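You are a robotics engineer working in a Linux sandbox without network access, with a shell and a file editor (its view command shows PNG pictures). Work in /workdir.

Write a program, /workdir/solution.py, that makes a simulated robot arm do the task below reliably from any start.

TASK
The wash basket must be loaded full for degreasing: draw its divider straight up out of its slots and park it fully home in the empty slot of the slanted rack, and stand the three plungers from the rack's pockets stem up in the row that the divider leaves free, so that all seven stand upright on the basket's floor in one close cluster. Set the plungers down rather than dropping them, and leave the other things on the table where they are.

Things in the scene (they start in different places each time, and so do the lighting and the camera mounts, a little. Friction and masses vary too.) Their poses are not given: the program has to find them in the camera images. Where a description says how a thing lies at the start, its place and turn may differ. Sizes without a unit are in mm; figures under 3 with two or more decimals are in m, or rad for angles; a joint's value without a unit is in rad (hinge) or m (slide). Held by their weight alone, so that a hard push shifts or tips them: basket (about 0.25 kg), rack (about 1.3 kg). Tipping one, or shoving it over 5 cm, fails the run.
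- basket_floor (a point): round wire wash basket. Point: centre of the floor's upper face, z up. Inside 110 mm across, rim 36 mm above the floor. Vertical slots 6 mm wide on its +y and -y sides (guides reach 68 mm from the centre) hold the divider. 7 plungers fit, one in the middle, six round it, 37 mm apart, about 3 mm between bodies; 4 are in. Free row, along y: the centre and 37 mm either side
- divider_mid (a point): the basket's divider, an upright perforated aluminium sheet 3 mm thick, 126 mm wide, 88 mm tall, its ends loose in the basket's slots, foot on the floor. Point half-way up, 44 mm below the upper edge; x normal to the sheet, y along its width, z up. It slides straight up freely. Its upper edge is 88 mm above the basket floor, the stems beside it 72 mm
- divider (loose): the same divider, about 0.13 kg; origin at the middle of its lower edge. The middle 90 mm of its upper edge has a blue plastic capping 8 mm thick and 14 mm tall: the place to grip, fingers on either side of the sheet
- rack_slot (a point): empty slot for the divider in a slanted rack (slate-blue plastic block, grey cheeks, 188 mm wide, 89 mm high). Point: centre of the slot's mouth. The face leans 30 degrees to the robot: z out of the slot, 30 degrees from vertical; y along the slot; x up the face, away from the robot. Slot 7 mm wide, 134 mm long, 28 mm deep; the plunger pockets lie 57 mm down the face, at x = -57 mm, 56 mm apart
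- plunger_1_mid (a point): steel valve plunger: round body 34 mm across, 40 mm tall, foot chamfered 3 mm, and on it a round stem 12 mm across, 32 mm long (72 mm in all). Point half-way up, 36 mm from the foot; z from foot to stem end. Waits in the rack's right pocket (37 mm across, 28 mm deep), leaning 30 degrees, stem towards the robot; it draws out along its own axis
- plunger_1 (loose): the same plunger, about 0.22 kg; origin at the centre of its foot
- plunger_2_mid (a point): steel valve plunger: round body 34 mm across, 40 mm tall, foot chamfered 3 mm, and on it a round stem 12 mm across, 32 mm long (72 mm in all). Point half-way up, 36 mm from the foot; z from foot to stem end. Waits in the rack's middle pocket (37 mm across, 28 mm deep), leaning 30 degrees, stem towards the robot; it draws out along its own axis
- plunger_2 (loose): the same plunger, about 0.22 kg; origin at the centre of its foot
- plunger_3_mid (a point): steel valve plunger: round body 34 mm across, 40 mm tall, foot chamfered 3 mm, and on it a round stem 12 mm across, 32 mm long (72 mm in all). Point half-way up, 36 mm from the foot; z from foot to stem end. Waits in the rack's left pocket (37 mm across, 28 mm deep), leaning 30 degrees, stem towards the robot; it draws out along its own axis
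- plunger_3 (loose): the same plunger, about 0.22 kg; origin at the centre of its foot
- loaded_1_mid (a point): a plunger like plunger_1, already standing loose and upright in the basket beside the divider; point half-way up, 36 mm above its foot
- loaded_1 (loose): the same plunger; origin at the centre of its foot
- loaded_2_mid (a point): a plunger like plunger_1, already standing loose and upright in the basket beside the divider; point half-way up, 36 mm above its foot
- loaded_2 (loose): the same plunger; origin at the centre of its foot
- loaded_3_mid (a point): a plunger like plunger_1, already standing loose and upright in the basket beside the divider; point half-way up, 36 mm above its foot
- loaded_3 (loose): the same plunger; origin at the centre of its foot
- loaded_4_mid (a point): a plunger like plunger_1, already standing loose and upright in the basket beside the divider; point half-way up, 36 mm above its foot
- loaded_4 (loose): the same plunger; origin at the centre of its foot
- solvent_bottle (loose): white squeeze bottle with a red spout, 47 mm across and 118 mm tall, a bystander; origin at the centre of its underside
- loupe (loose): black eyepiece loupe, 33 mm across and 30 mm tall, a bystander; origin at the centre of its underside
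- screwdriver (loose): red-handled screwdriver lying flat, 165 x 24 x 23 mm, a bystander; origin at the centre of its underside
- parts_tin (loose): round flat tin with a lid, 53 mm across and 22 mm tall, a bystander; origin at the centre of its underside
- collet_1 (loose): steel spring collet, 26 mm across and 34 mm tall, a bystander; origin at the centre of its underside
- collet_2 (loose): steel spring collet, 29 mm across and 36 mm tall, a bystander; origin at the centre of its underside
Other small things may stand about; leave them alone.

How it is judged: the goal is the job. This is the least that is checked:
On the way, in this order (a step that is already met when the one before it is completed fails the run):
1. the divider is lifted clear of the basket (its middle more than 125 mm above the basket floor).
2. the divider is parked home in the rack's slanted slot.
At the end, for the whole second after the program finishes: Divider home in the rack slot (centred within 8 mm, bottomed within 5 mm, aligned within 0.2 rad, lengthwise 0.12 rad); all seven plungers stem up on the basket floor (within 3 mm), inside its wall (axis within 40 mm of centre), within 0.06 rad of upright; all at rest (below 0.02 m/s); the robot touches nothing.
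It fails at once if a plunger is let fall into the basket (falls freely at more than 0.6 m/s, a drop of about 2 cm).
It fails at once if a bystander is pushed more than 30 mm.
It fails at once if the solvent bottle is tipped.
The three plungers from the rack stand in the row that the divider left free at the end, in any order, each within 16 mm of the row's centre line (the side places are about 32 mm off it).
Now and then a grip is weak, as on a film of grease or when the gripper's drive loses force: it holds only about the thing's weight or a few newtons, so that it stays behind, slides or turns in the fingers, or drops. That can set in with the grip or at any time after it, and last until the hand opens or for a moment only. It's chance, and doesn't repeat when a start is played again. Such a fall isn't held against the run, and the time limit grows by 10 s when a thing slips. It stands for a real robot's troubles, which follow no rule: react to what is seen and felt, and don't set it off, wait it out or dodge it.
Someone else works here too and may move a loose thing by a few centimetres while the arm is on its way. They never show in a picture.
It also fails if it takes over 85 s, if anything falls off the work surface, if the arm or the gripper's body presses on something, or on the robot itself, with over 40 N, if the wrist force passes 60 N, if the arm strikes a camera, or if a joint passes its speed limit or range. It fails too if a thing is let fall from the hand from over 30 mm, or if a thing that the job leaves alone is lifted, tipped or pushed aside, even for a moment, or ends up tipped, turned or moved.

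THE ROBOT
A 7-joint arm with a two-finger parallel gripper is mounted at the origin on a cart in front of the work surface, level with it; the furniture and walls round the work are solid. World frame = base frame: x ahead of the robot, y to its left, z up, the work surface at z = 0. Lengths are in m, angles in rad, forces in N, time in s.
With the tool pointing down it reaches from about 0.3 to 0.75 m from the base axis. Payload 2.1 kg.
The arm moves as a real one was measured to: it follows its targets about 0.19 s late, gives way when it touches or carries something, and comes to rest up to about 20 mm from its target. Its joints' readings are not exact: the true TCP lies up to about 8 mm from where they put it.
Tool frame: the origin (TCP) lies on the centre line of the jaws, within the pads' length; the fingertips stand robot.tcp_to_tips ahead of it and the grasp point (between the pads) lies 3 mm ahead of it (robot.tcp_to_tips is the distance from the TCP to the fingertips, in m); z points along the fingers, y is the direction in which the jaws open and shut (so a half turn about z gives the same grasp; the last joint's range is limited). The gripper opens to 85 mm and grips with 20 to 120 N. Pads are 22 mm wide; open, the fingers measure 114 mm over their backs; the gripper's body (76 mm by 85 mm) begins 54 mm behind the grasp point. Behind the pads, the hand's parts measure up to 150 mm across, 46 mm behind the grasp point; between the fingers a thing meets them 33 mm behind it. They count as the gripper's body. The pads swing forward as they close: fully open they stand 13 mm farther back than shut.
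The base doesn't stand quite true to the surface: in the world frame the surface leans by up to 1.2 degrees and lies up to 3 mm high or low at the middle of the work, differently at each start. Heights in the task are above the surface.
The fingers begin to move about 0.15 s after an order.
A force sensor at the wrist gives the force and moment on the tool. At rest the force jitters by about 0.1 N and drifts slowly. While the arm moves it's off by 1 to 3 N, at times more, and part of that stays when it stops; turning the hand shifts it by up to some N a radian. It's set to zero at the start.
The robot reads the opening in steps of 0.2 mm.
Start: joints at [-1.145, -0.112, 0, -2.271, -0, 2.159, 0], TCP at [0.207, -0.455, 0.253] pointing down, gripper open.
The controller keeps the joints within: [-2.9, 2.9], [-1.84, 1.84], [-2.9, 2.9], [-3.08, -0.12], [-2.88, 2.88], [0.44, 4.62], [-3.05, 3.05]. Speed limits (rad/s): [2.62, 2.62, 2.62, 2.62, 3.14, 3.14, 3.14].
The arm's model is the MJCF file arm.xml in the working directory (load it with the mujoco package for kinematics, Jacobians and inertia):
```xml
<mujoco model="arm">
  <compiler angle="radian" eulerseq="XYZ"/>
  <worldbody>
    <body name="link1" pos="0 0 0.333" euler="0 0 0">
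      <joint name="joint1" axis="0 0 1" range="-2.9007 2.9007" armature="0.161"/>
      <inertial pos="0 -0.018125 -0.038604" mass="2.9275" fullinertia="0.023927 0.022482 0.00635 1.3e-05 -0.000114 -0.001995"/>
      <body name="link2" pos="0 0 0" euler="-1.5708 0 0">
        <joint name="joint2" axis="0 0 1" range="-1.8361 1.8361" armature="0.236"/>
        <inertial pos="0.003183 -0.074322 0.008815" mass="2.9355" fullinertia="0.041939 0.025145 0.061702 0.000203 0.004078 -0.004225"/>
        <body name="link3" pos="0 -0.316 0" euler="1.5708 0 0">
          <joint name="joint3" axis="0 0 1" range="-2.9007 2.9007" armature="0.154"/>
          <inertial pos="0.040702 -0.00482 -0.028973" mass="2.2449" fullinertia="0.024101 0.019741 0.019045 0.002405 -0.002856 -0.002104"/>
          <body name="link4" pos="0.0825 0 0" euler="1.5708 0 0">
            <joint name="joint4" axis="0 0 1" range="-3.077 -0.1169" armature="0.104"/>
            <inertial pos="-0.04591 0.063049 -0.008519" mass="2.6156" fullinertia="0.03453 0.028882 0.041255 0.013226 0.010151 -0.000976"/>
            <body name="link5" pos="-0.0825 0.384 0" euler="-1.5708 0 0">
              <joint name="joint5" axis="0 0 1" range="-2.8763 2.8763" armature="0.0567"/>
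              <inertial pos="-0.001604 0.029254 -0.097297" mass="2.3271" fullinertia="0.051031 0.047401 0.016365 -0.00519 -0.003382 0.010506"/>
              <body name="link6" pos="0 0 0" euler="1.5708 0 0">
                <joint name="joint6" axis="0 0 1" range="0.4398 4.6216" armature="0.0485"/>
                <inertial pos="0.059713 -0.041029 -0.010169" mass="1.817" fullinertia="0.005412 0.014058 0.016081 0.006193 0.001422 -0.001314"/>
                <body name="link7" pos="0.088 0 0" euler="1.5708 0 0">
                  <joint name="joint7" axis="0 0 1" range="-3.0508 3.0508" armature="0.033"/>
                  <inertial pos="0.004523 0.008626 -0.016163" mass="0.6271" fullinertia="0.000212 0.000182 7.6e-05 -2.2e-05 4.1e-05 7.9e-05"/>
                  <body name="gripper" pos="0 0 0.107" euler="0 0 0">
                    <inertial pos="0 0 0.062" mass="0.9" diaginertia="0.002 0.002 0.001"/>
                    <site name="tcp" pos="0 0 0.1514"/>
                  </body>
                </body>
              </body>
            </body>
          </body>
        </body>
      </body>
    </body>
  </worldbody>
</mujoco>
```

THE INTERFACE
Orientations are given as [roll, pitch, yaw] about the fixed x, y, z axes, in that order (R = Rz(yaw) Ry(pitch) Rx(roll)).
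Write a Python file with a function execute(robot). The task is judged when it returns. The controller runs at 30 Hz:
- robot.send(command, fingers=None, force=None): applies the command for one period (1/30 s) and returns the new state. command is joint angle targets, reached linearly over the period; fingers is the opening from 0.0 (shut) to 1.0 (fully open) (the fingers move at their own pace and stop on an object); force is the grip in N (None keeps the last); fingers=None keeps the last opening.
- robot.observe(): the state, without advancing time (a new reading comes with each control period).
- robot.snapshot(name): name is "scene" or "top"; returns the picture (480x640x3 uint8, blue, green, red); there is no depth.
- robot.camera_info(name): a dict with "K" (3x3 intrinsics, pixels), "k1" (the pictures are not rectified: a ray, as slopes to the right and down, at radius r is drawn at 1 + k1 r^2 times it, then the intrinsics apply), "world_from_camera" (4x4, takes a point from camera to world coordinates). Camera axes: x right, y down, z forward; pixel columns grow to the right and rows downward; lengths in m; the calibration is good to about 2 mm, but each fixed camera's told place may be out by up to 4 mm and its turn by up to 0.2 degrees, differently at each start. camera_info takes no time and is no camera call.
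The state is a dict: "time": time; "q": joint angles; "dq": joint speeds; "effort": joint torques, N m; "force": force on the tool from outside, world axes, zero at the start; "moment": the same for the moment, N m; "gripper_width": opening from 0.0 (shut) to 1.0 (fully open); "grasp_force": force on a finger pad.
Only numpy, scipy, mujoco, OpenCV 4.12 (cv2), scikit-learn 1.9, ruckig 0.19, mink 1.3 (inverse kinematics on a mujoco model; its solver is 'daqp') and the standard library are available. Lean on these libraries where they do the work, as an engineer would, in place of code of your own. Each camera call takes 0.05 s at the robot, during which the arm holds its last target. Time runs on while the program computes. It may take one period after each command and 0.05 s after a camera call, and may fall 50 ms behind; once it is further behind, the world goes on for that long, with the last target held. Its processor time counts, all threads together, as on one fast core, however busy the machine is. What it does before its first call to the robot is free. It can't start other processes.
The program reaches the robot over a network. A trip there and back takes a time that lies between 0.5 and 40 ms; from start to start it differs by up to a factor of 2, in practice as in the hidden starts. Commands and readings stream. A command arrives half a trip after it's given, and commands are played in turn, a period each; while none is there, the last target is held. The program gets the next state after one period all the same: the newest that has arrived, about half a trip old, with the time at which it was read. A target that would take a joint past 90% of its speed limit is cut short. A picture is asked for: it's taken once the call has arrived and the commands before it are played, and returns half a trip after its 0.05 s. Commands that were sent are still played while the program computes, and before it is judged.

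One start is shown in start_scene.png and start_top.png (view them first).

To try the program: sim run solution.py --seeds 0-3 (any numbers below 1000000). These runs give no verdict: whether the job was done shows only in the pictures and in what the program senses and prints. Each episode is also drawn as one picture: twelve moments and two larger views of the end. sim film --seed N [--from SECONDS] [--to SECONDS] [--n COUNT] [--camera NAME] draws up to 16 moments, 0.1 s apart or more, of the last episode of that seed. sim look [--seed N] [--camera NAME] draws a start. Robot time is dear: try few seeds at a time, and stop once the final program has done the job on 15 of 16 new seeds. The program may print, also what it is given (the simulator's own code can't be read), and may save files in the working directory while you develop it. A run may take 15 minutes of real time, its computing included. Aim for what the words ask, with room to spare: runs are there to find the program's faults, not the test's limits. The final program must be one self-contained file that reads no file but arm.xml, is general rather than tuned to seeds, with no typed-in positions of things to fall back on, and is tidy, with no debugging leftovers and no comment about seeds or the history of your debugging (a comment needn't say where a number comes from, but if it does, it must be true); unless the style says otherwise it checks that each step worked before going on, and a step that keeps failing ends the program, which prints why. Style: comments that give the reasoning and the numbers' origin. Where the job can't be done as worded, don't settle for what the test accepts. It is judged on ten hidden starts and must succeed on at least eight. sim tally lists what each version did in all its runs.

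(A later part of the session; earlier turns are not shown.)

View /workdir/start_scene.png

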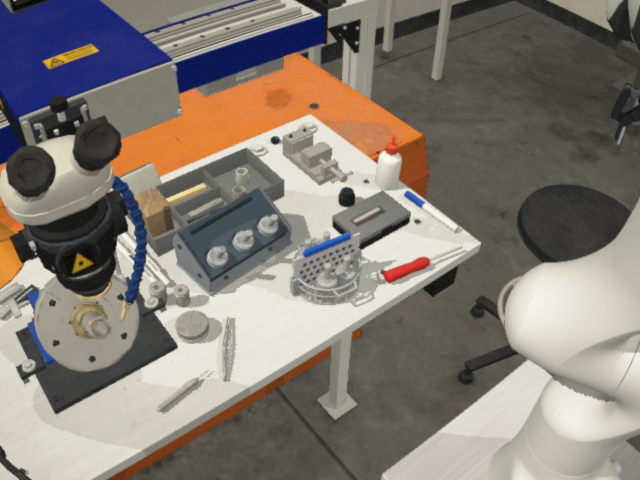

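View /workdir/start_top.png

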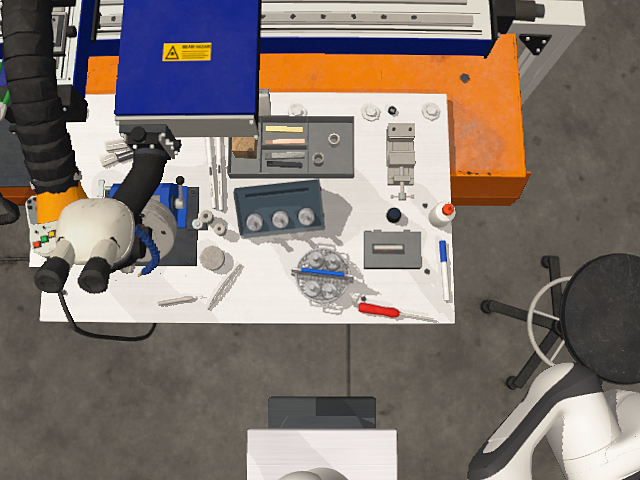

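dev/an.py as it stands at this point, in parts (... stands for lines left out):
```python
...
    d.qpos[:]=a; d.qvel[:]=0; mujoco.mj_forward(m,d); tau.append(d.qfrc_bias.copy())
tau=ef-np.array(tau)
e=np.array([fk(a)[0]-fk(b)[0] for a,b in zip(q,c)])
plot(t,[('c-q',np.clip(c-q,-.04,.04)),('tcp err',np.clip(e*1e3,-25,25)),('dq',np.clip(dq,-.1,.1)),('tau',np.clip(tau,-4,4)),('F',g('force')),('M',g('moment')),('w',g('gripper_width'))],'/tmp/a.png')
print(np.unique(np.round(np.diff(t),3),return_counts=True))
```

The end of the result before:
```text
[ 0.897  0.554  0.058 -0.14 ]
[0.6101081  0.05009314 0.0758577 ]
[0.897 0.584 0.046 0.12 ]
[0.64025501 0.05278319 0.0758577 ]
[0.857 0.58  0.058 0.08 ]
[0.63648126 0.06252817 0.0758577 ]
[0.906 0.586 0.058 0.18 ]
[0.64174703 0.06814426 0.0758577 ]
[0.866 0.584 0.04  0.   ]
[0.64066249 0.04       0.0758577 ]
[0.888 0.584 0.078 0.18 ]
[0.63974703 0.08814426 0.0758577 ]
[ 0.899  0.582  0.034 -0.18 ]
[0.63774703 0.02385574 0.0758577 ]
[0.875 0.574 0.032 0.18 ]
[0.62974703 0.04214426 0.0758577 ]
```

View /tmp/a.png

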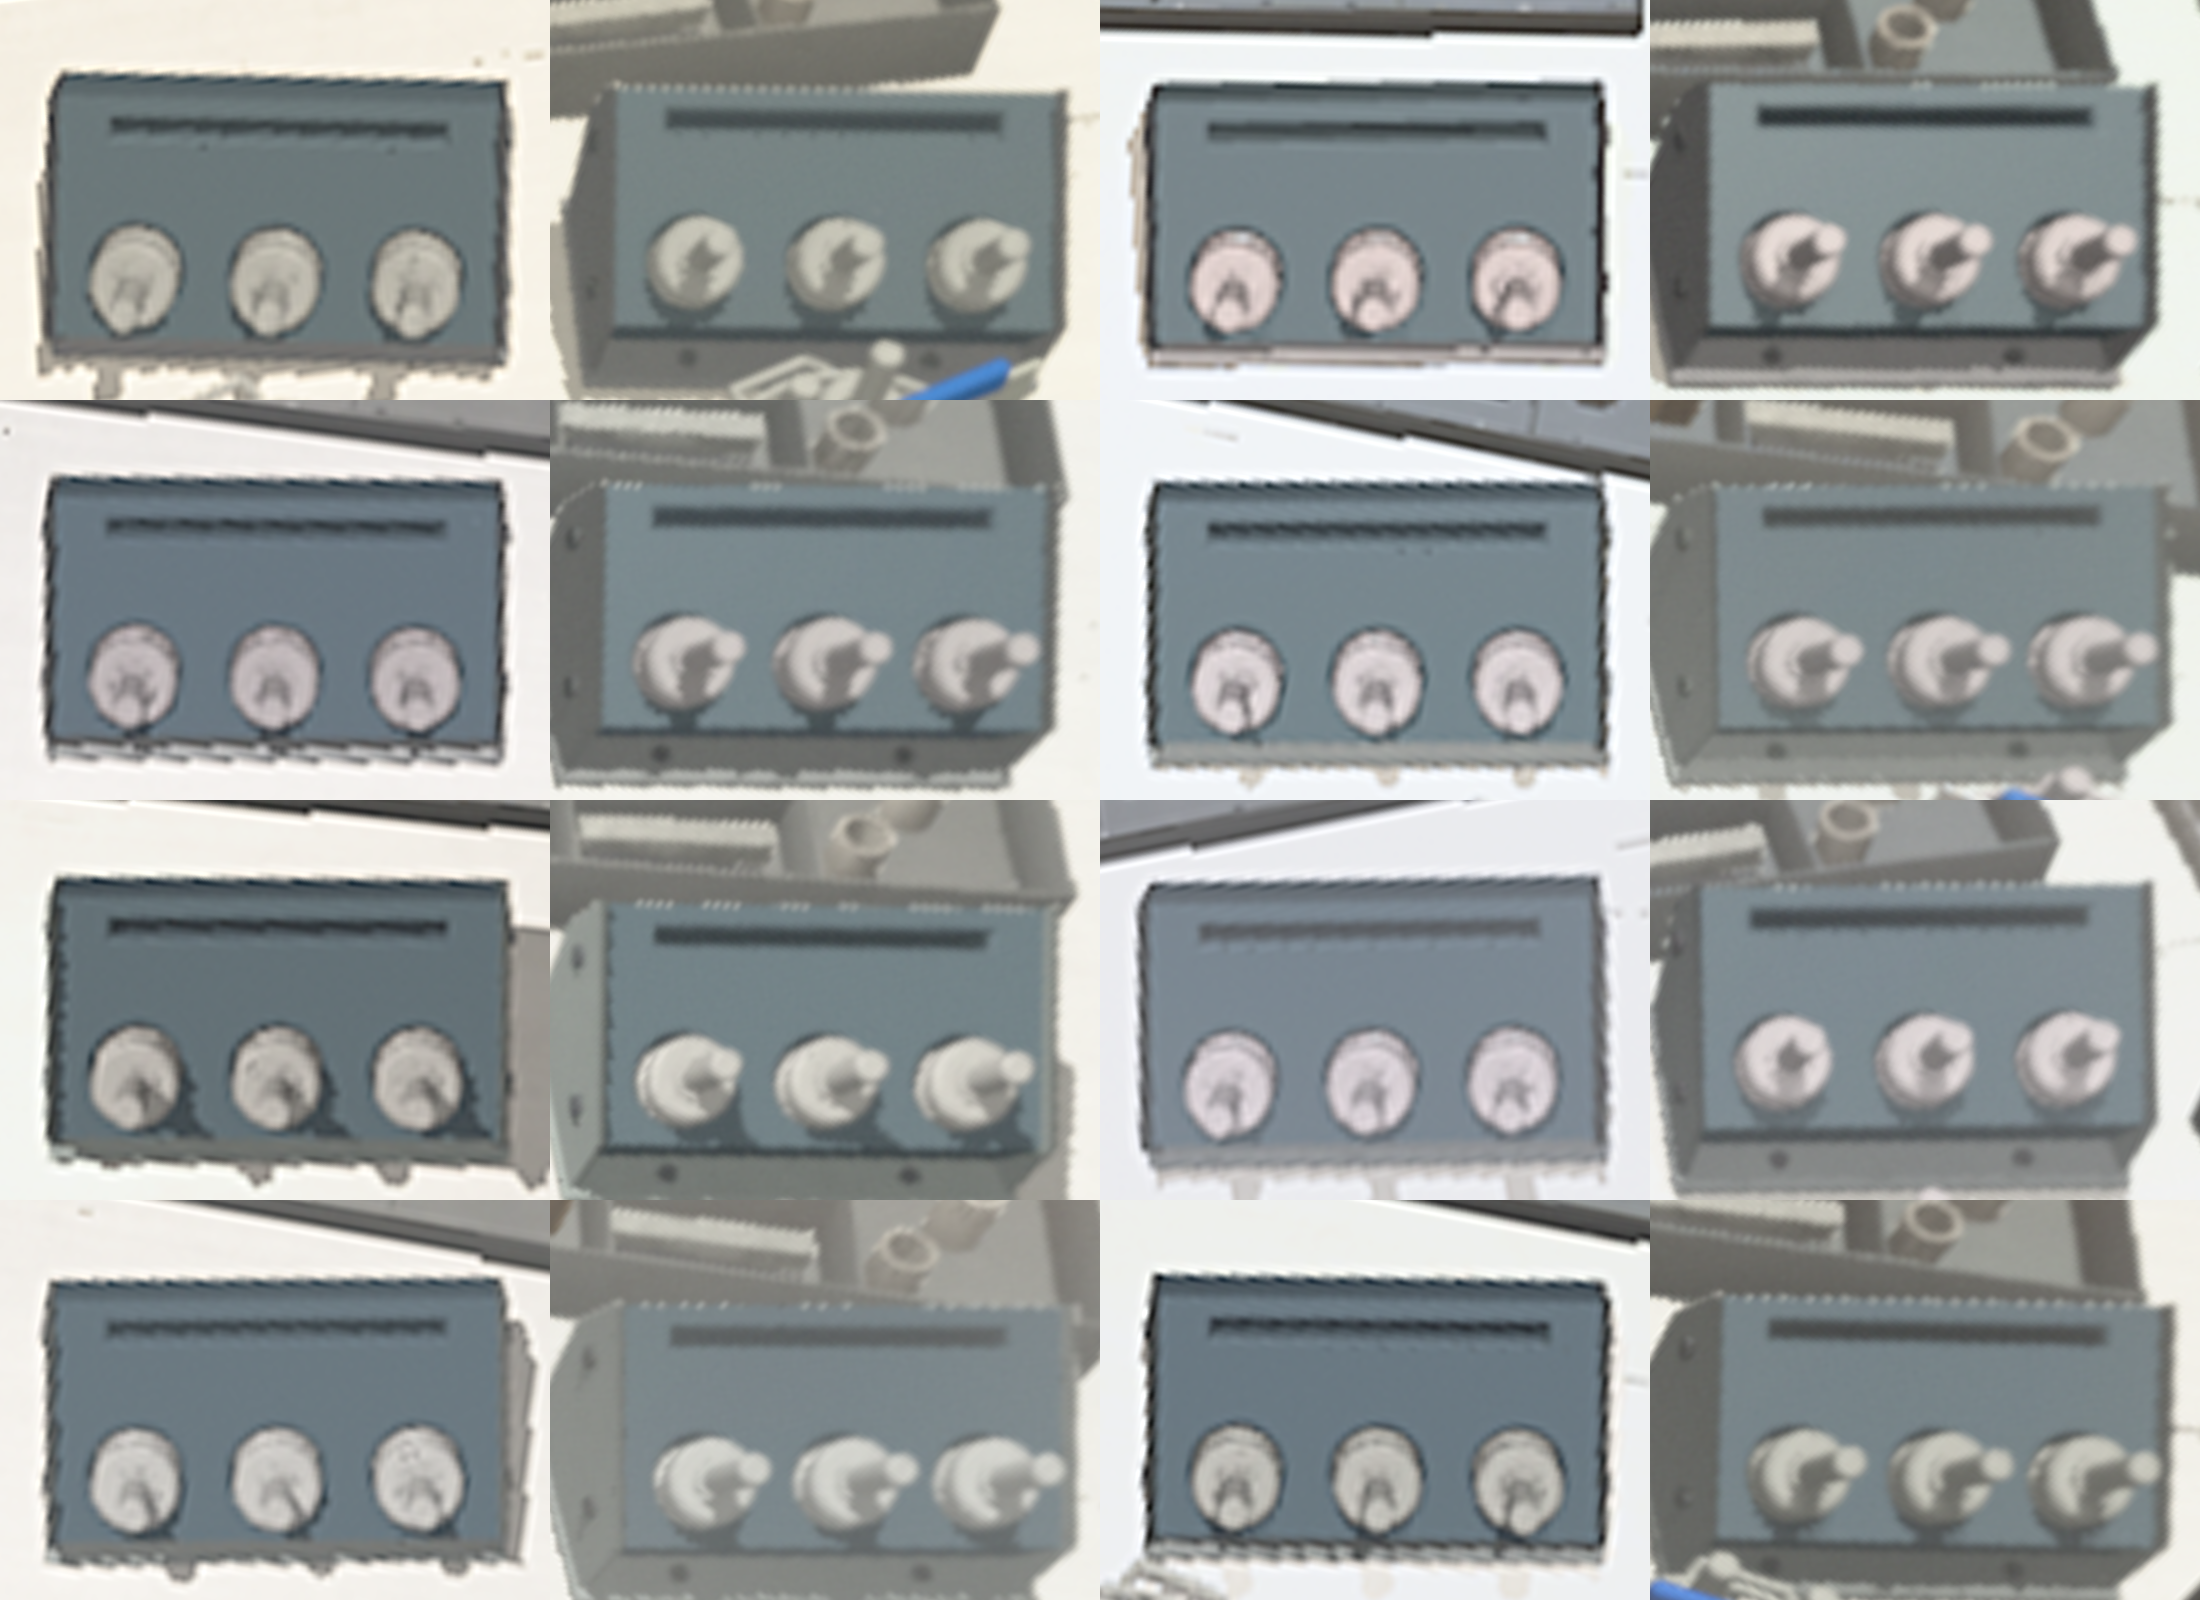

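```bash
cd /workdir; mkdir -p src; cat > src/a_geometry.py <<'E'
import itertools
from collections import deque, namedtuple

import cv2
import mink
import mujoco
import numpy as np
from ruckig import InputParameter, Ruckig, Trajectory

cv2.setNumThreads(1)

# ---------------------------------------------------------------- dimensions
# From the task description (metres).
BODY_R, BODY_H, STEM_R, PLUNGER_H = 0.017, 0.040, 0.006, 0.072
SHEET_T, SHEET_W, SHEET_H = 0.003, 0.126, 0.088
CAP_T, CAP_W, CAP_H = 0.008, 0.090, 0.014
SLOT_T, SLOT_W, DEPTH, LEAN = 0.007, 0.134, 0.028, np.radians(30)
PITCH, RIM_H = 0.037, 0.036
PLUNGER_KG, DIVIDER_KG = 0.22, 0.13
STROKE, PAD_W, TIPS = 0.085, 0.022, 0.022
# Feet of the plungers in the rack's frame. They rest against the lower wall of
# their pockets, (37 - 34) / 2 mm below the centre at x = -57 mm.
POCKETS = [np.array([-0.0585, y, -DEPTH]) for y in (0.056, 0.0, -0.056)]
# Feet of the four loaded plungers in the basket's frame: a hexagon less its y axis.
LOADED = [PITCH * np.array([sx * np.sqrt(0.75), sy * 0.5, 0]) for sx in (1, -1) for sy in (1, -1)]
# Measured in the camera pictures.
SLOT_HEIGHT = 0.0825                    # slot mouth above the table
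FLOOR_HEIGHT = 0.003                    # basket floor above the table
FACE_TOP, FACE_BOTTOM, FACE_Y = 0.013, -0.084, 0.089    # the rack's slate-blue face
RIM_R, WIRE_R = 0.0565, 0.0016          # centre line and radius of the rim wire
PAD_T, PAD_L = 0.0075, 0.0375

X, Y, Z = np.eye(3)


class Failure(Exception):
    """A step could not be done; the message says why."""


def pose(p=(0, 0, 0), turn=(0, 0, 0)):
    """4x4 transform from a position and a rotation vector."""
    T = np.eye(4)
    T[:3, :3] = cv2.Rodrigues(np.asarray(turn, float))[0]
    T[:3, 3] = p
    return T


def inv(T):
    out = np.eye(4)
    out[:3, :3] = T[:3, :3].T
    out[:3, 3] = -T[:3, :3].T @ T[:3, 3]
    return out


def apply(T, points):
    return np.asarray(points) @ T[:3, :3].T + T[:3, 3]


def shifted(T, offset):
    """T moved by an offset given in world axes."""
    return pose(offset) @ T


def rotvec(R):
    quat, vec = np.zeros(4), np.zeros(3)
    mujoco.mju_mat2Quat(quat, np.ascontiguousarray(R[:3, :3]).ravel())
    mujoco.mju_quat2Vel(vec, quat, 1.0)
    return vec


def tips_ahead(opening):
    """Fingertips ahead of the TCP: a 57.5 mm link gives the stated 13 mm swing."""
    return TIPS - 0.0572 + np.sqrt(0.0575 ** 2 - (opening / 2 - 0.0055) ** 2)


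class Kinematics:
    """Forward and inverse kinematics of arm.xml."""

    def __init__(self):
        self.model = mujoco.MjModel.from_xml_path("arm.xml")
        self.data = mujoco.MjData(self.model)
        self.config = mink.Configuration(self.model)
        self.reach = mink.FrameTask("tcp", "site", position_cost=1.0, orientation_cost=0.3)
        # Joint 3 near zero keeps the elbow up and fixes the arm's redundancy.
        self.posture = mink.PostureTask(self.model, cost=[0, 0, 0.01, 0, 0, 0, 0])
        self.posture.set_target(np.zeros(7))
        self.limits = [mink.ConfigurationLimit(self.model, min_distance_from_limits=0.06)]

    def fk(self, q):
        self.data.qpos[:] = q
        mujoco.mj_kinematics(self.model, self.data)
        T = np.eye(4)
        T[:3, :3] = self.data.site_xmat[0].reshape(3, 3)
        T[:3, 3] = self.data.site_xpos[0]
        return T

    def ik(self, T, q, steps=2):
        self.config.update(q)
        self.reach.set_target(mink.SE3.from_matrix(T))
        for _ in range(steps):
            step = mink.solve_ik(self.config, [self.reach, self.posture], 1.0, "daqp",
                                 damping=1e-6, limits=self.limits)
            self.config.integrate_inplace(step, 1.0)
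        return self.config.q

    def dynamics(self, q):
        """Jacobians at the flange and at the TCP, and the inertia matrix."""
        m, d = self.model, self.data
        d.qpos[:] = q
        mujoco.mj_fwdPosition(m, d)
        flange, tcp, inertia = np.zeros((6, 7)), np.zeros((6, 7)), np.zeros((7, 7))
        mujoco.mj_jacBody(m, d, flange[:3], flange[3:], m.body("gripper").id)
        mujoco.mj_jacSite(m, d, tcp[:3], tcp[3:], 0)
        for row, unit in zip(inertia, np.eye(7)):
            mujoco.mj_mulM(m, d, row, unit)
        return flange, tcp, inertia


E
cat > src/b_vision.py <<'E'
# ---------------------------------------------------------------- edge models
# An edge model is an array with one row per sample: point (3), tangent (3), a
# direction that leads out of the surface (3), colour channel, and polarity
# (+1: the inside has more of the channel, -1: less, 0: either).
GREY, BLUE = 0, 1
BRIGHT, DARK, BLUISH, EITHER = (GREY, 1), (GREY, -1), (BLUE, 1), (GREY, 0)
SPACING = 0.003     # about two pixels between samples


def rows(points, tangents, outward, look):
    out = np.zeros((len(points), 11))
    out[:, :3], out[:, 3:6], out[:, 6:9], out[:, 9:] = points, tangents, outward, look
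    return out


def line(a, b, outward, look):
    a, b = np.asarray(a, float), np.asarray(b, float)
    length = np.linalg.norm(b - a)
    n = max(2, int(length / SPACING))
    return rows(a + np.outer((np.arange(n) + 0.5) / n, b - a), (b - a) / length, outward, look)


def circle(centre, radius, look):
    angle = np.linspace(0, 2 * np.pi, int(2 * np.pi * radius / SPACING), endpoint=False)
    radial = np.c_[np.cos(angle), np.sin(angle), 0 * angle]
    return rows(centre + radius * radial, np.cross(Z, radial), radial, look)


def rectangle(x0, x1, half_y, look):
    return np.vstack([line([x0, -half_y, 0], [x0, half_y, 0], -X, look),
                      line([x1, -half_y, 0], [x1, half_y, 0], X, look),
                      line([x0, -half_y, 0], [x1, -half_y, 0], -Y, look),
                      line([x0, half_y, 0], [x1, half_y, 0], Y, look)])


def box_outline(centre, size, eye, look):
    """The edges of a box between a face turned to the eye and one turned away."""
    centre, half, axes, out = np.asarray(centre, float), np.asarray(size) / 2, np.eye(3), []
    for (i, j, k), si, sj in itertools.product([(0, 1, 2), (1, 2, 0), (2, 0, 1)], (1, -1), (1, -1)):
        ni, nj = si * axes[i], sj * axes[j]
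        mid = centre + half[i] * ni + half[j] * nj
        if (ni @ (eye - mid) > 0) != (nj @ (eye - mid) > 0):
            out.append(line(mid - half[k] * axes[k], mid + half[k] * axes[k], ni + nj, look))
    return np.vstack(out)


def plunger_edges(foot, eye, look, sunk=0.0):
    """Outline of a plunger whose lowest `sunk` metres are inside a pocket."""
    toward = (eye - foot) * [1, 1, 0]
    toward /= np.linalg.norm(toward)
    side, low = np.cross(Z, toward), max(sunk, 0.003)
    shoulder, base = circle(foot + BODY_H * Z, BODY_R, look), circle(foot + low * Z, BODY_R, look)
    out = [base[base[:, 6:9] @ toward > 0], circle(foot + PLUNGER_H * Z, STEM_R, BRIGHT),
           shoulder[shoulder[:, 6:9] @ toward < 0] if sunk else shoulder]
    for s in (side, -side):
        out.append(line(foot + BODY_R * s + low * Z, foot + BODY_R * s + BODY_H * Z, s, look))
        if not sunk:
            out.append(line(foot + STEM_R * s + (BODY_H + 0.004) * Z, foot + STEM_R * s + PLUNGER_H * Z, s, EITHER))
    return np.vstack(out)


def rack_edges(eye, pockets):
    return np.vstack([rectangle(-SLOT_T / 2, SLOT_T / 2, SLOT_W / 2, DARK),
                      rectangle(FACE_BOTTOM, FACE_TOP, FACE_Y, BLUISH)]
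                     + [plunger_edges(foot, eye, BRIGHT, DEPTH) for foot in pockets])


def basket_edges(eye, feet):
    rim = circle(RIM_H * Z, RIM_R, EITHER)
    across = np.cross(rim[:, 3:6], eye - rim[:, :3])
    across /= np.linalg.norm(across, axis=1, keepdims=True)
    return np.vstack([rows(rim[:, :3] + s * WIRE_R * across, rim[:, 3:6], s * across, EITHER) for s in (1, -1)]
                     + [plunger_edges(foot, eye, EITHER) for foot in feet])


def divider_edges(eye, hidden_below=-1.0):
    sheet = box_outline(SHEET_H / 2 * Z, (SHEET_T, SHEET_W, SHEET_H), eye, EITHER)
    capped = (sheet[:, 2] > SHEET_H - 1e-4) & (np.abs(sheet[:, 1]) < CAP_W / 2 + 0.003)
    return np.vstack([box_outline((SHEET_H - CAP_H / 2) * Z, (CAP_T, CAP_W, CAP_H), eye, BLUISH),
                      sheet[~capped & (sheet[:, 2] > hidden_below)]])


def pad_edges(eye, opening):
    """The fingertips in the tool frame: black pads with grey narrow sides."""
    tip, near, out = tips_ahead(opening), np.sign(eye[0]) * PAD_W / 2, []
    for s in (1, -1):
        y = s * (opening + PAD_T) / 2
        outline = box_outline([0, y, tip - PAD_L / 2], (PAD_W, PAD_T, PAD_L), eye, EITHER)
        out.append(outline[outline[:, 2] > tip - 0.022])    # the links join higher up
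        facing = np.sign(eye[1] - y)
        crease = np.array([near, y + facing * PAD_T / 2, tip])
        out.append(line(crease, crease - 0.03 * Z, facing * Y - np.sign(near) * X, BRIGHT))
    return np.vstack(out)


# ---------------------------------------------------------------- cameras
class Camera:
    def __init__(self, name, info):
        self.name, self.K, self.k1 = name, np.array(info["K"]), info["k1"]
        self.told = np.array(info["world_from_camera"])

    def project(self, points):
        """Pixels of points given in the camera's frame."""
        slope = points[..., :2] / points[..., 2:]
        slope = slope * (1 + self.k1 * (slope ** 2).sum(-1, keepdims=True))
        return slope * np.diag(self.K)[:2] + self.K[:2, 2]


class Picture:
    """A snapshot with the gradients of its brightness and its blueness."""

    def __init__(self, camera, image, q, opening):
        self.camera, self.image, self.q, self.opening = camera, image, q, opening
        b, g, r = cv2.split(image.astype(np.float32))
        self.gradients = cv2.merge([cv2.Scharr(channel, -1, dx, 1 - dx, scale=1 / 32)
                                    for channel in ((b + g + r) / 3, b - r) for dx in (1, 0)])

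    def contrast(self, pixels, normals, edges):
        """Step in grey levels per pixel across each edge; pixels is (trials, samples, 2)."""
        g = cv2.remap(self.gradients, pixels.astype(np.float32), None, cv2.INTER_LINEAR)
        g = np.where(edges[:, 9:10] == GREY, g[..., :2], g[..., 2:])
        nx, ny = normals.T.astype(np.float32)
        across, along = -g[..., 0] * nx - g[..., 1] * ny, g[..., 0] * ny - g[..., 1] * nx
        polarity = edges[:, 10].astype(np.float32)
        return np.maximum(np.where(polarity == 0, np.abs(across), across * polarity) - np.abs(along), 0)

    def support(self, pixels, normals, edges):
        """Mean saturated contrast: 0 for no edges, towards 1 if all are there."""
        c = self.contrast(pixels, normals, edges)
        return (c / (c + 5)).mean(-1)


class Occluders:
    """Coarse solids of the arm and the parts, to drop edges that a camera can't see."""

    PLUNGER = ('<geom type="cylinder" size=".0165 .0195" pos="0 0 .02"/>'
               '<geom type="cylinder" size=".0055 .0155" pos="0 0 .056"/>')
    FINGER = ('<geom type="box" size=".0105 .0033 .018" pos="0 .00375 -.01875"/>'
              '<geom type="box" size=".019 .012 .02" pos="0 .016 -.05"/>')
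    SOLIDS = {
        "link4": '<geom type="capsule" size=".07" fromto="0 0 0 -.0825 .15 0"/>',
        "link5": '<geom type="capsule" size=".055" fromto="0 .075 0 0 .06 -.2"/>',
        "link6": '<geom type="capsule" size=".055" fromto="0 0 0 .088 0 0"/>',
        "link7": '<geom type="cylinder" size=".05 .09" pos="0 0 .02"/>'
                 '<geom type="capsule" size=".03" fromto="0 0 .08 .045 .045 .08"/>',
        "gripper": '<geom type="cylinder" size=".042 .05" pos="0 0 .05"/>'
                   '<geom type="box" size=".019 .068 .025" pos="0 0 .085"/>',
        "finger0": FINGER, "finger1": FINGER,
        "divider": '<geom type="box" size=".001 .0625 .0435" pos="0 0 .044"/>'
                   '<geom type="box" size=".0035 .0445 .0065" pos="0 0 .081"/>',
        **dict.fromkeys([f"plunger{i}" for i in range(7)], PLUNGER)}

    def __init__(self):
        bodies = "".join(f'<body name="{n}" mocap="true">{g}</body>' for n, g in self.SOLIDS.items())
        self.model = mujoco.MjModel.from_xml_string(f"<mujoco><worldbody>{bodies}</worldbody></mujoco>")
        self.data = mujoco.MjData(self.model)

    def arrange(self, poses):
        for i, name in enumerate(self.SOLIDS):
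            T = poses.get(name, pose(-Z))
            self.data.mocap_pos[i] = T[:3, 3]
            mujoco.mju_mat2Quat(self.data.mocap_quat[i], T[:3, :3].ravel())
        mujoco.mj_kinematics(self.model, self.data)

    def visible(self, eye, points):
        rays, hit, out = points - eye, np.zeros(1, np.int32), []
        for ray, reach in zip(rays, np.linalg.norm(rays, axis=1)):
            distance = mujoco.mj_ray(self.model, self.data, eye, ray / reach, None, 1, -1, hit)
            out.append(distance < 0 or distance > reach - 0.004)
        return np.array(out)


# ---------------------------------------------------------------- estimation
class Belief:
    """Gaussian belief over named blocks of unknowns, with Kalman updates."""

    def __init__(self):
        self.x, self.P, self.blocks = np.zeros(0), np.zeros((0, 0)), {}

    def reset(self, name, mean, sigma):
        """Start a block afresh, independent of all the others."""
        n = len(sigma)
        if name not in self.blocks:
            self.blocks[name] = slice(len(self.x), len(self.x) + n)
            self.x, self.P = np.pad(self.x, (0, n)), np.pad(self.P, (0, n))
        s = self.blocks[name]
        self.x[s], self.P[s, :], self.P[:, s] = mean, 0, 0
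        self.P[s, s] = np.diag(np.square(sigma))

    def loosen(self, name, sigma):
        s = self.blocks[name]
        self.P[s, s] += np.diag(np.square(sigma))

    def __getitem__(self, name):
        return self.x[self.blocks[name]]

    def linearise(self, function, names):
        """Value of function() and its derivative by the named blocks (last axis)."""
        value = function()
        J = np.zeros(value.shape + self.x.shape)
        for name in names:
            for i in range(self.blocks[name].start, self.blocks[name].stop):
                self.x[i] += 1e-5
                J[..., i] = (function() - value) / 1e-5
                self.x[i] -= 1e-5
        return value, J

    def constrain(self, residual, names, sigma):
        """Take in the fact that residual() is zero to within sigma."""
        r, H = self.linearise(residual, names)
        gain = self.P @ H.T @ np.linalg.inv(H @ self.P @ H.T + np.diag(np.square(sigma)))
        self.x -= gain @ r
        self.P -= gain @ H @ self.P

    def root(self):
        values, vectors = np.linalg.eigh(self.P)
        return vectors * np.sqrt(np.maximum(values, 0))


# A rigid thing to look for: its pose as a function of the belief, the blocks that
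# the pose depends on, and its edges as a function of the eye in the thing's frame.
Thing = namedtuple("Thing", "pose blocks edges")


class Sighting:
    """One thing in one picture, linearised about the present belief."""

    EDGE_PX = 0.6       # scatter of single edge samples
    COMMON_PX = 0.2     # error shared by all samples, so that no view is over-trusted

    def __init__(self, world, thing, picture):
        self.belief, self.picture, camera = world.belief, picture, picture.camera
        T, eye = thing.pose(), world.camera_pose(camera)[:3, 3]
        edges = thing.edges(apply(inv(T), eye))
        self.edges = edges = edges[world.occluders.visible(eye, apply(T, edges[:, :3]))]
        self.enough = len(edges) >= 20
        if not self.enough:
            return

        def pixels(points=edges[:, :3]):
            return camera.project(apply(inv(world.camera_pose(camera)) @ thing.pose(), points))

        self.pixels, J = self.belief.linearise(pixels, thing.blocks + [camera.name])
        along, out = (pixels(edges[:, :3] + 1e-4 * edges[:, k:k + 3]) - self.pixels for k in (3, 6))
        normals = along[:, ::-1] * [1, -1] / np.linalg.norm(along, axis=1, keepdims=True)
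        self.normals = normals * np.where((normals * out).sum(1) < 0, -1, 1)[:, None]
        # In whitened coordinates the prior is a unit ball; two more are the common error.
        self.root = self.belief.root()
        self.J = np.concatenate([J @ self.root, np.tile(self.COMMON_PX * np.eye(2), (len(edges), 1, 1))], 2)
        self.u = np.zeros(self.J.shape[2])

    def search(self):
        """Grid search over the three most uncertain image motions; returns the best support."""
        n = len(self.edges)
        _, spread, modes = np.linalg.svd(self.J.reshape(2 * n, -1), full_matrices=False)
        spread = spread[:3] / np.sqrt(n)                    # pixels per standard deviation
        step = max(1.0, (np.prod(6 * spread + 1) / 12000) ** (1 / 3))
        grid = np.stack(np.meshgrid(*[np.arange(-(k := round(3 * s / step)), k + 1) * step / s
                                      for s in spread]), -1).reshape(-1, 3)
        grid = grid[(grid ** 2).sum(1) < 12]
        some = slice(None, None, 1 + n * len(grid) // 1000000)
        trials = self.pixels[some] + np.tensordot(grid, (self.J[some] @ modes[:3].T).transpose(2, 0, 1), 1)
        support = self.picture.support(trials, self.normals[some], self.edges[some])
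        self.u = grid[np.argmax(support - 0.004 * (grid ** 2).sum(1))] @ modes[:3]
        return support.max()

    def refine(self):
        """Robust fit to the contrast peaks near the edges; returns the support."""
        A = np.einsum("ni,nij->nj", self.normals, self.J)
        index = np.arange(len(A))
        for reach in (2.0, 1.5, 1.25):
            offsets = np.arange(-reach, reach + 0.01, 0.25)
            at = self.pixels + self.J @ self.u
            c = self.picture.contrast(at + offsets[:, None, None] * self.normals, self.normals, self.edges)
            # The centroid of the peak's top is steadier than its highest sample.
            peak = c.argmax(0)
            top = np.maximum(c - 0.8 * c[peak, index], 0) + 1e-9
            found = A @ self.u + offsets @ top / top.sum(0)
            quality = c[peak, index] / (c[peak, index] + 5) * (peak > 0) * (peak < len(offsets) - 1)
            for _ in range(3):
                weight = quality / (1 + ((found - A @ self.u) / self.EDGE_PX) ** 2) / self.EDGE_PX ** 2
                self.information = np.eye(A.shape[1]) + A.T @ (weight[:, None] * A)
                self.u = np.linalg.solve(self.information, A.T @ (weight * found))
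        return float(self.picture.support((self.pixels + self.J @ self.u)[None], self.normals, self.edges)[0])

    def accept(self):
        self.belief.x += self.root @ self.u[:-2]
        self.belief.P = self.root @ np.linalg.inv(self.information)[:-2, :-2] @ self.root.T


E
cat > src/c_world.py <<'E'
class World:
    """What is known about the cameras, the arm's joint offsets, the table and the parts."""

    def __init__(self, kinematics, cameras):
        self.kin, self.cameras, self.occluders = kinematics, cameras, Occluders()
        self.belief = b = Belief()
        # Spreads follow the limits in the task: cameras 4 mm and 0.2 degrees, the TCP
        # 8 mm, the table 3 mm and 1.2 degrees.
        for name in cameras:
            b.reset(name, 0, [0.0025] * 3 + [0.002] * 3)
        b.reset("joints", 0, [0.004] * 7)
        b.reset("table", 0, [0.002, 0.01, 0.01])
        b.reset("grip", 0, [0.001] * 6)
        self.middle = np.zeros(3)       # where the table's height is reckoned
        self.in_rack, self.in_basket = list(POCKETS), list(LOADED)
        self.divider_in, self.held, self.grip = "basket", None, np.eye(4)

    # Poses in the world, as functions of the belief.
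    def camera_pose(self, camera):
        e = self.belief[camera.name]
        return camera.told @ pose(e[:3], e[3:])

    def tool(self, q):
        return self.kin.fk(q + self.belief["joints"])

    def on_table(self, name, height):
        (z, roll, pitch), (x, y, yaw) = self.belief["table"], self.belief[name]
        table = pose(self.middle + z * Z, (roll, pitch, 0))
        return table @ pose(np.array([x, y, height]) - self.middle, yaw * Z)

    def rack(self):
        return self.on_table("rack", SLOT_HEIGHT) @ pose(turn=-LEAN * Y)

    def basket(self):
        return self.on_table("basket", FLOOR_HEIGHT)

    def divider(self):
        """The divider where it stands, with its play in the slots."""
        x, y, lean, yaw = self.belief["play"]
        seat = self.basket() if self.divider_in == "basket" else self.rack() @ pose(-DEPTH * Z)
        return seat @ pose((x, y, 0), (0, lean, yaw))

    def in_hand(self):
        """Pose of the held part in the tool frame."""
        e = self.belief["grip"]
        return pose(e[:3], e[3:]) @ self.grip

    # Things to look for.
    def rack_thing(self):
        return Thing(self.rack, ["table", "rack"], lambda eye: rack_edges(eye, self.in_rack))

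    def basket_thing(self):
        return Thing(self.basket, ["table", "basket"], lambda eye: basket_edges(eye, self.in_basket))

    def divider_thing(self):
        covered = RIM_H + 0.006 if self.divider_in == "basket" else DEPTH
        return Thing(self.divider, ["table", self.divider_in, "play"], lambda eye: divider_edges(eye, covered))

    def pads_thing(self, picture):
        return Thing(lambda: self.tool(picture.q), ["joints"], lambda eye: pad_edges(eye, picture.opening))

    def held_thing(self, picture):
        edges = divider_edges if self.held == "divider" else lambda eye: plunger_edges(np.zeros(3), eye, EITHER)
        return Thing(lambda: self.tool(picture.q) @ self.in_hand(), ["joints", "grip"], edges)

    def arrange_occluders(self, picture):
        tool = self.tool(picture.q)
        poses = {}
        for name in ("link4", "link5", "link6", "link7", "gripper"):
            body = self.kin.data.body(name)
            poses[name] = pose(body.xpos, rotvec(body.xmat.reshape(3, 3)))
        for i in (0, 1):
            poses[f"finger{i}"] = tool @ pose(turn=i * np.pi * Z) @ pose(
                (0, picture.opening / 2, tips_ahead(picture.opening)))
        plungers = [self.rack() @ pose(p) for p in self.in_rack] + [self.basket() @ pose(p) for p in self.in_basket]
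        if self.held == "plunger":
            plungers.append(tool @ self.in_hand())
        poses.update({f"plunger{i}": T for i, T in enumerate(plungers)})
        poses["divider"] = tool @ self.in_hand() if self.held == "divider" else self.divider()
        self.occluders.arrange(poses)

    def sight(self, thing, picture):
        """Fit a thing without yet believing the fit; returns the sighting and its support."""
        self.arrange_occluders(picture)
        sighting = Sighting(self, thing, picture)
        if not sighting.enough:
            return sighting, 0.0
        sighting.search()
        return sighting, sighting.refine()

    def see(self, thing, picture, least=0.3):
        """Fit a thing and update the belief if its edges are really there."""
        sighting, support = self.sight(thing, picture)
        if support >= least:
            sighting.accept()
        return support >= least

    # First detection, over all that the arm can reach.
    CELL = 0.002

    def plan_view(self, picture, height):
        """The picture redrawn on a level plane, and the x, y of each cell."""
        xy = np.dstack(np.meshgrid(np.arange(0.28, 0.78, self.CELL), np.arange(-0.35, 0.35, self.CELL), indexing="ij"))
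        points = np.dstack([xy, np.full(xy.shape[:2], height)])
        pixels = picture.camera.project(apply(inv(self.camera_pose(picture.camera)), points))
        return cv2.remap(picture.image, pixels.astype(np.float32), None, cv2.INTER_LINEAR).astype(np.float32), xy

    def detect_rack(self, top):
        """x, y, yaw of the slot, from the three bright plungers on the dark face."""
        shoulder = apply(pose(turn=-LEAN * Y), POCKETS[1] + BODY_H * Z)
        view, xy = self.plan_view(top, SLOT_HEIGHT + shoulder[2])
        grey = view.mean(2)
        u, v = np.meshgrid(np.arange(-25, 26) * self.CELL, np.arange(-45, 46) * self.CELL, indexing="ij")
        best = (0.0,)
        for yaw in np.arange(-0.6, 0.61, 0.06):
            x, y = u * np.cos(yaw) + v * np.sin(yaw), v * np.cos(yaw) - u * np.sin(yaw)
            discs = np.hypot(x, np.minimum(np.abs(y), np.abs(np.abs(y) - POCKETS[0][1]))) < BODY_R
            face = (np.abs(y) < 0.084) & (x > -0.018) & (x < 0.04)
            match = cv2.matchTemplate(grey, discs.astype(np.float32), cv2.TM_CCOEFF_NORMED, mask=face.astype(np.float32))
            match = np.where(np.abs(match) <= 1, match, 0)
            i, j = np.unravel_index(match.argmax(), match.shape)
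            best = max(best, (match[i, j], *xy[i + 25, j + 45], yaw))
        if best[0] < 0.6:
            raise Failure("the rack with its three plungers is not in the top picture")
        _, x, y, yaw = best
        return x - shoulder[0] * np.cos(yaw), y - shoulder[0] * np.sin(yaw), yaw

    def detect_cap(self, top):
        """x, y, yaw of the blue bar that best fits the capping's 90 x 8 mm."""
        view, xy = self.plan_view(top, FLOOR_HEIGHT + SHEET_H - 0.003)
        blue = (view[..., 0] - view[..., 2] > 55) & (view[..., 0] - view[..., 1] > 30)
        count, labels = cv2.connectedComponents(blue.astype(np.uint8))
        bars = []
        for label in range(1, count):
            cells = xy[labels == label]
            if len(cells) > 60:
                spread, axes = np.linalg.eigh(np.cov(cells.T))
                width, length = np.sqrt(12 * spread)        # sides of a uniform bar
                misfit = abs(length - CAP_W) + 2 * abs(width - CAP_T)
                bars.append((misfit, *cells.mean(0), np.arctan(axes[1, 0] / axes[0, 0])))
        if not bars or min(bars)[0] > 0.03:
            raise Failure("the divider's blue capping is not in the top picture")
        return min(bars)[1:]

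    def survey(self, pictures):
        """Find the rack, the basket and the divider in both pictures."""
        rack, basket = self.detect_rack(pictures[0]), self.detect_cap(pictures[0])
        self.middle[:2] = np.add(rack, basket)[:2] / 2
        self.belief.reset("rack", rack, [0.005, 0.005, 0.04])
        self.belief.reset("basket", basket, [0.005, 0.005, 0.03])
        self.belief.reset("play", 0, [0.0007, 0.001, 0.015, 0.007])
        for name, thing in (("rack", self.rack_thing()), ("divider", self.divider_thing()),
                            ("basket", self.basket_thing())):
            if not any([self.see(thing, picture) for picture in pictures]):
                raise Failure(f"the {name} does not fit its model in either picture")


E
cat > dev/viz.py <<'E'
import cv2,numpy as np
def tile(s,size=480,label=''):
    if not s.enough: return np.zeros((size,size,3),np.uint8)
    p=s.pixels+s.J@s.u; c=((p.max(0)+p.min(0))/2).round().astype(int); w=int(max(np.ptp(p,axis=0).max()/2+10,30)); k=size/(2*w)
    M=np.array([[k,0,-k*(c[0]-w)],[0,k,-k*(c[1]-w)]])
    im=cv2.warpAffine((255*(s.picture.image/255.)**.75).astype(np.uint8),M,(size,size),flags=cv2.INTER_CUBIC)
    for a,e in zip(p,s.edges): cv2.circle(im,tuple((M@np.r_[a,1]*8).astype(int)),10,(0,0,255) if e[9]==0 else (0,255,255),-1,cv2.LINE_AA,3)
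    cv2.putText(im,label,(4,16),0,.5,(0,200,0),2); return im
def sheet(ts,fn,n=6):
    ts=list(ts)
    while len(ts)%n: ts.append(ts[0]*0)
    cv2.imwrite(fn,np.vstack([np.hstack(ts[i:i+n]) for i in range(0,len(ts),n)]))
E
cat > dev/t1.py <<'E'
import sys,glob,pickle,time; sys.path.insert(0,'dev'); from viz import *
exec(''.join(open(f).read() for f in sorted(glob.glob('src/[abc]_*'))))
np.set_printoptions(suppress=True,linewidth=200,precision=2)
D=[pickle.load(open(f,'rb')) for f in sorted(glob.glob('data/g*'))]
TS=[]; old=World.sight
def sight(self,*a):
    s,v=old(self,*a); TS.append(tile(s,360,'%.2f'%v)); return s,v
if len(sys.argv)>1: World.sight=sight
for d in D:
    cams={n:Camera(n,d[n+'_info']) for n in('top','scene')}; w=World(Kinematics(),cams)
    t=time.process_time()
    P=[Picture(cams[n],d[n][0],d['s']['q'],.085) for n in cams]; w.survey(P)
    b=w.belief; print('%.2f'%(time.process_time()-t),*[(k,b[k]*1e3) for k in('table','play','basket','rack')],b['top']*1e3,b['scene']*1e3)
if TS: sheet(TS[:30],'/tmp/a.png')
E
OMP_NUM_THREADS=1 python dev/t1.py; python dev/t1.py v >/dev/null
```

View /tmp/a.png

```text
0.44 ('table', array([-0.38, -2.54,  6.03])) ('play', array([  0.58,  -1.02, -21.63,   2.46])) ('basket', array([459.51,  67.86, 315.91])) ('rack', array([ 608.17,   46.55, -160.81])) [ 0.26 -1.54  2.37 -0.01  0.95  0.59] [ 0.58 -0.2  -3.66  0.79 -0.92  0.74]
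0.33 ('table', array([ -1.62,   5.98, -13.61])) ('play', array([  0.28,  -1.03, -29.43,   7.62])) ('basket', array([456.84,  49.28,  65.4 ])) ('rack', array([639.02,  53.91, 110.87])) [-1.05  0.05 -0.85  0.23 -0.47 -0.09] [ 1.66 -1.48 -0.91  0.2   1.33 -0.12]
0.33 ('table', array([-1.71, 12.52, -2.06])) ('play', array([  0.56,   0.33, -22.59,   1.02])) ('basket', array([ 460.71,   84.56, -327.96])) ('rack', array([632.08,  63.44,  76.06])) [-0.03  0.51 -1.38 -1.21 -0.85 -0.51] [-0.38 -2.39  0.42  2.94  0.6   0.2 ]
0.32 ('table', array([-0.66, 12.62, -0.35])) ('play', array([  0.25,   0.72, -11.37,   1.89])) ('basket', array([ 471.96,   34.64, -382.88])) ('rack', array([636.03,  68.02, 189.02])) [ 0.64  0.18 -2.13 -1.91  0.17 -0.43] [-2.35 -0.05  1.61  1.98 -1.56  0.87]
0.32 ('table', array([-2.08, 21.57,  2.24])) ('play', array([  0.8 ,   1.96, -14.39,  -2.95])) ('basket', array([454.29,  68.38, 147.02])) ('rack', array([639.94,  40.13,  12.38])) [ 1.53 -1.91 -1.51  0.53  1.01 -2.27] [ 0.44  0.89 -3.1   0.66  1.91  1.64]
0.31 ('table', array([-3.1 , -0.58, 14.61])) ('play', array([ -0.15,   0.86, -10.15,  10.3 ])) ('basket', array([ 484.03,   34.51, -331.53])) ('rack', array([637.88,  87.51, 182.29])) [-0.19 -0.98 -6.89  1.05  0.19 -1.6 ] [ 0.14  1.74  1.27 -1.22  0.54  1.81]
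0.31 ('table', array([-3.17,  3.38,  4.31])) ('play', array([  0.73,  -1.55, -14.83,  -0.82])) ('basket', array([466.05,  72.07, 301.49])) ('rack', array([ 638.18,   25.51, -165.18])) [ 0.44 -1.52 -3.09  1.11  0.07  1.03] [ 1.29  0.43 -2.83  0.21  0.39 -0.62]
0.32 ('table', array([-1.81, 23.01, -9.94])) ('play', array([  0.4 ,  -3.99, -20.22,  -2.62])) ('basket', array([ 463.21,  115.38, -217.35])) ('rack', array([628.13,  40.7 , 170.07])) [ 0.01 -0.52 -0.32 -0.46  0.05  1.38] [-0.62 -1.1  -2.38  1.61 -1.12 -1.25]
```

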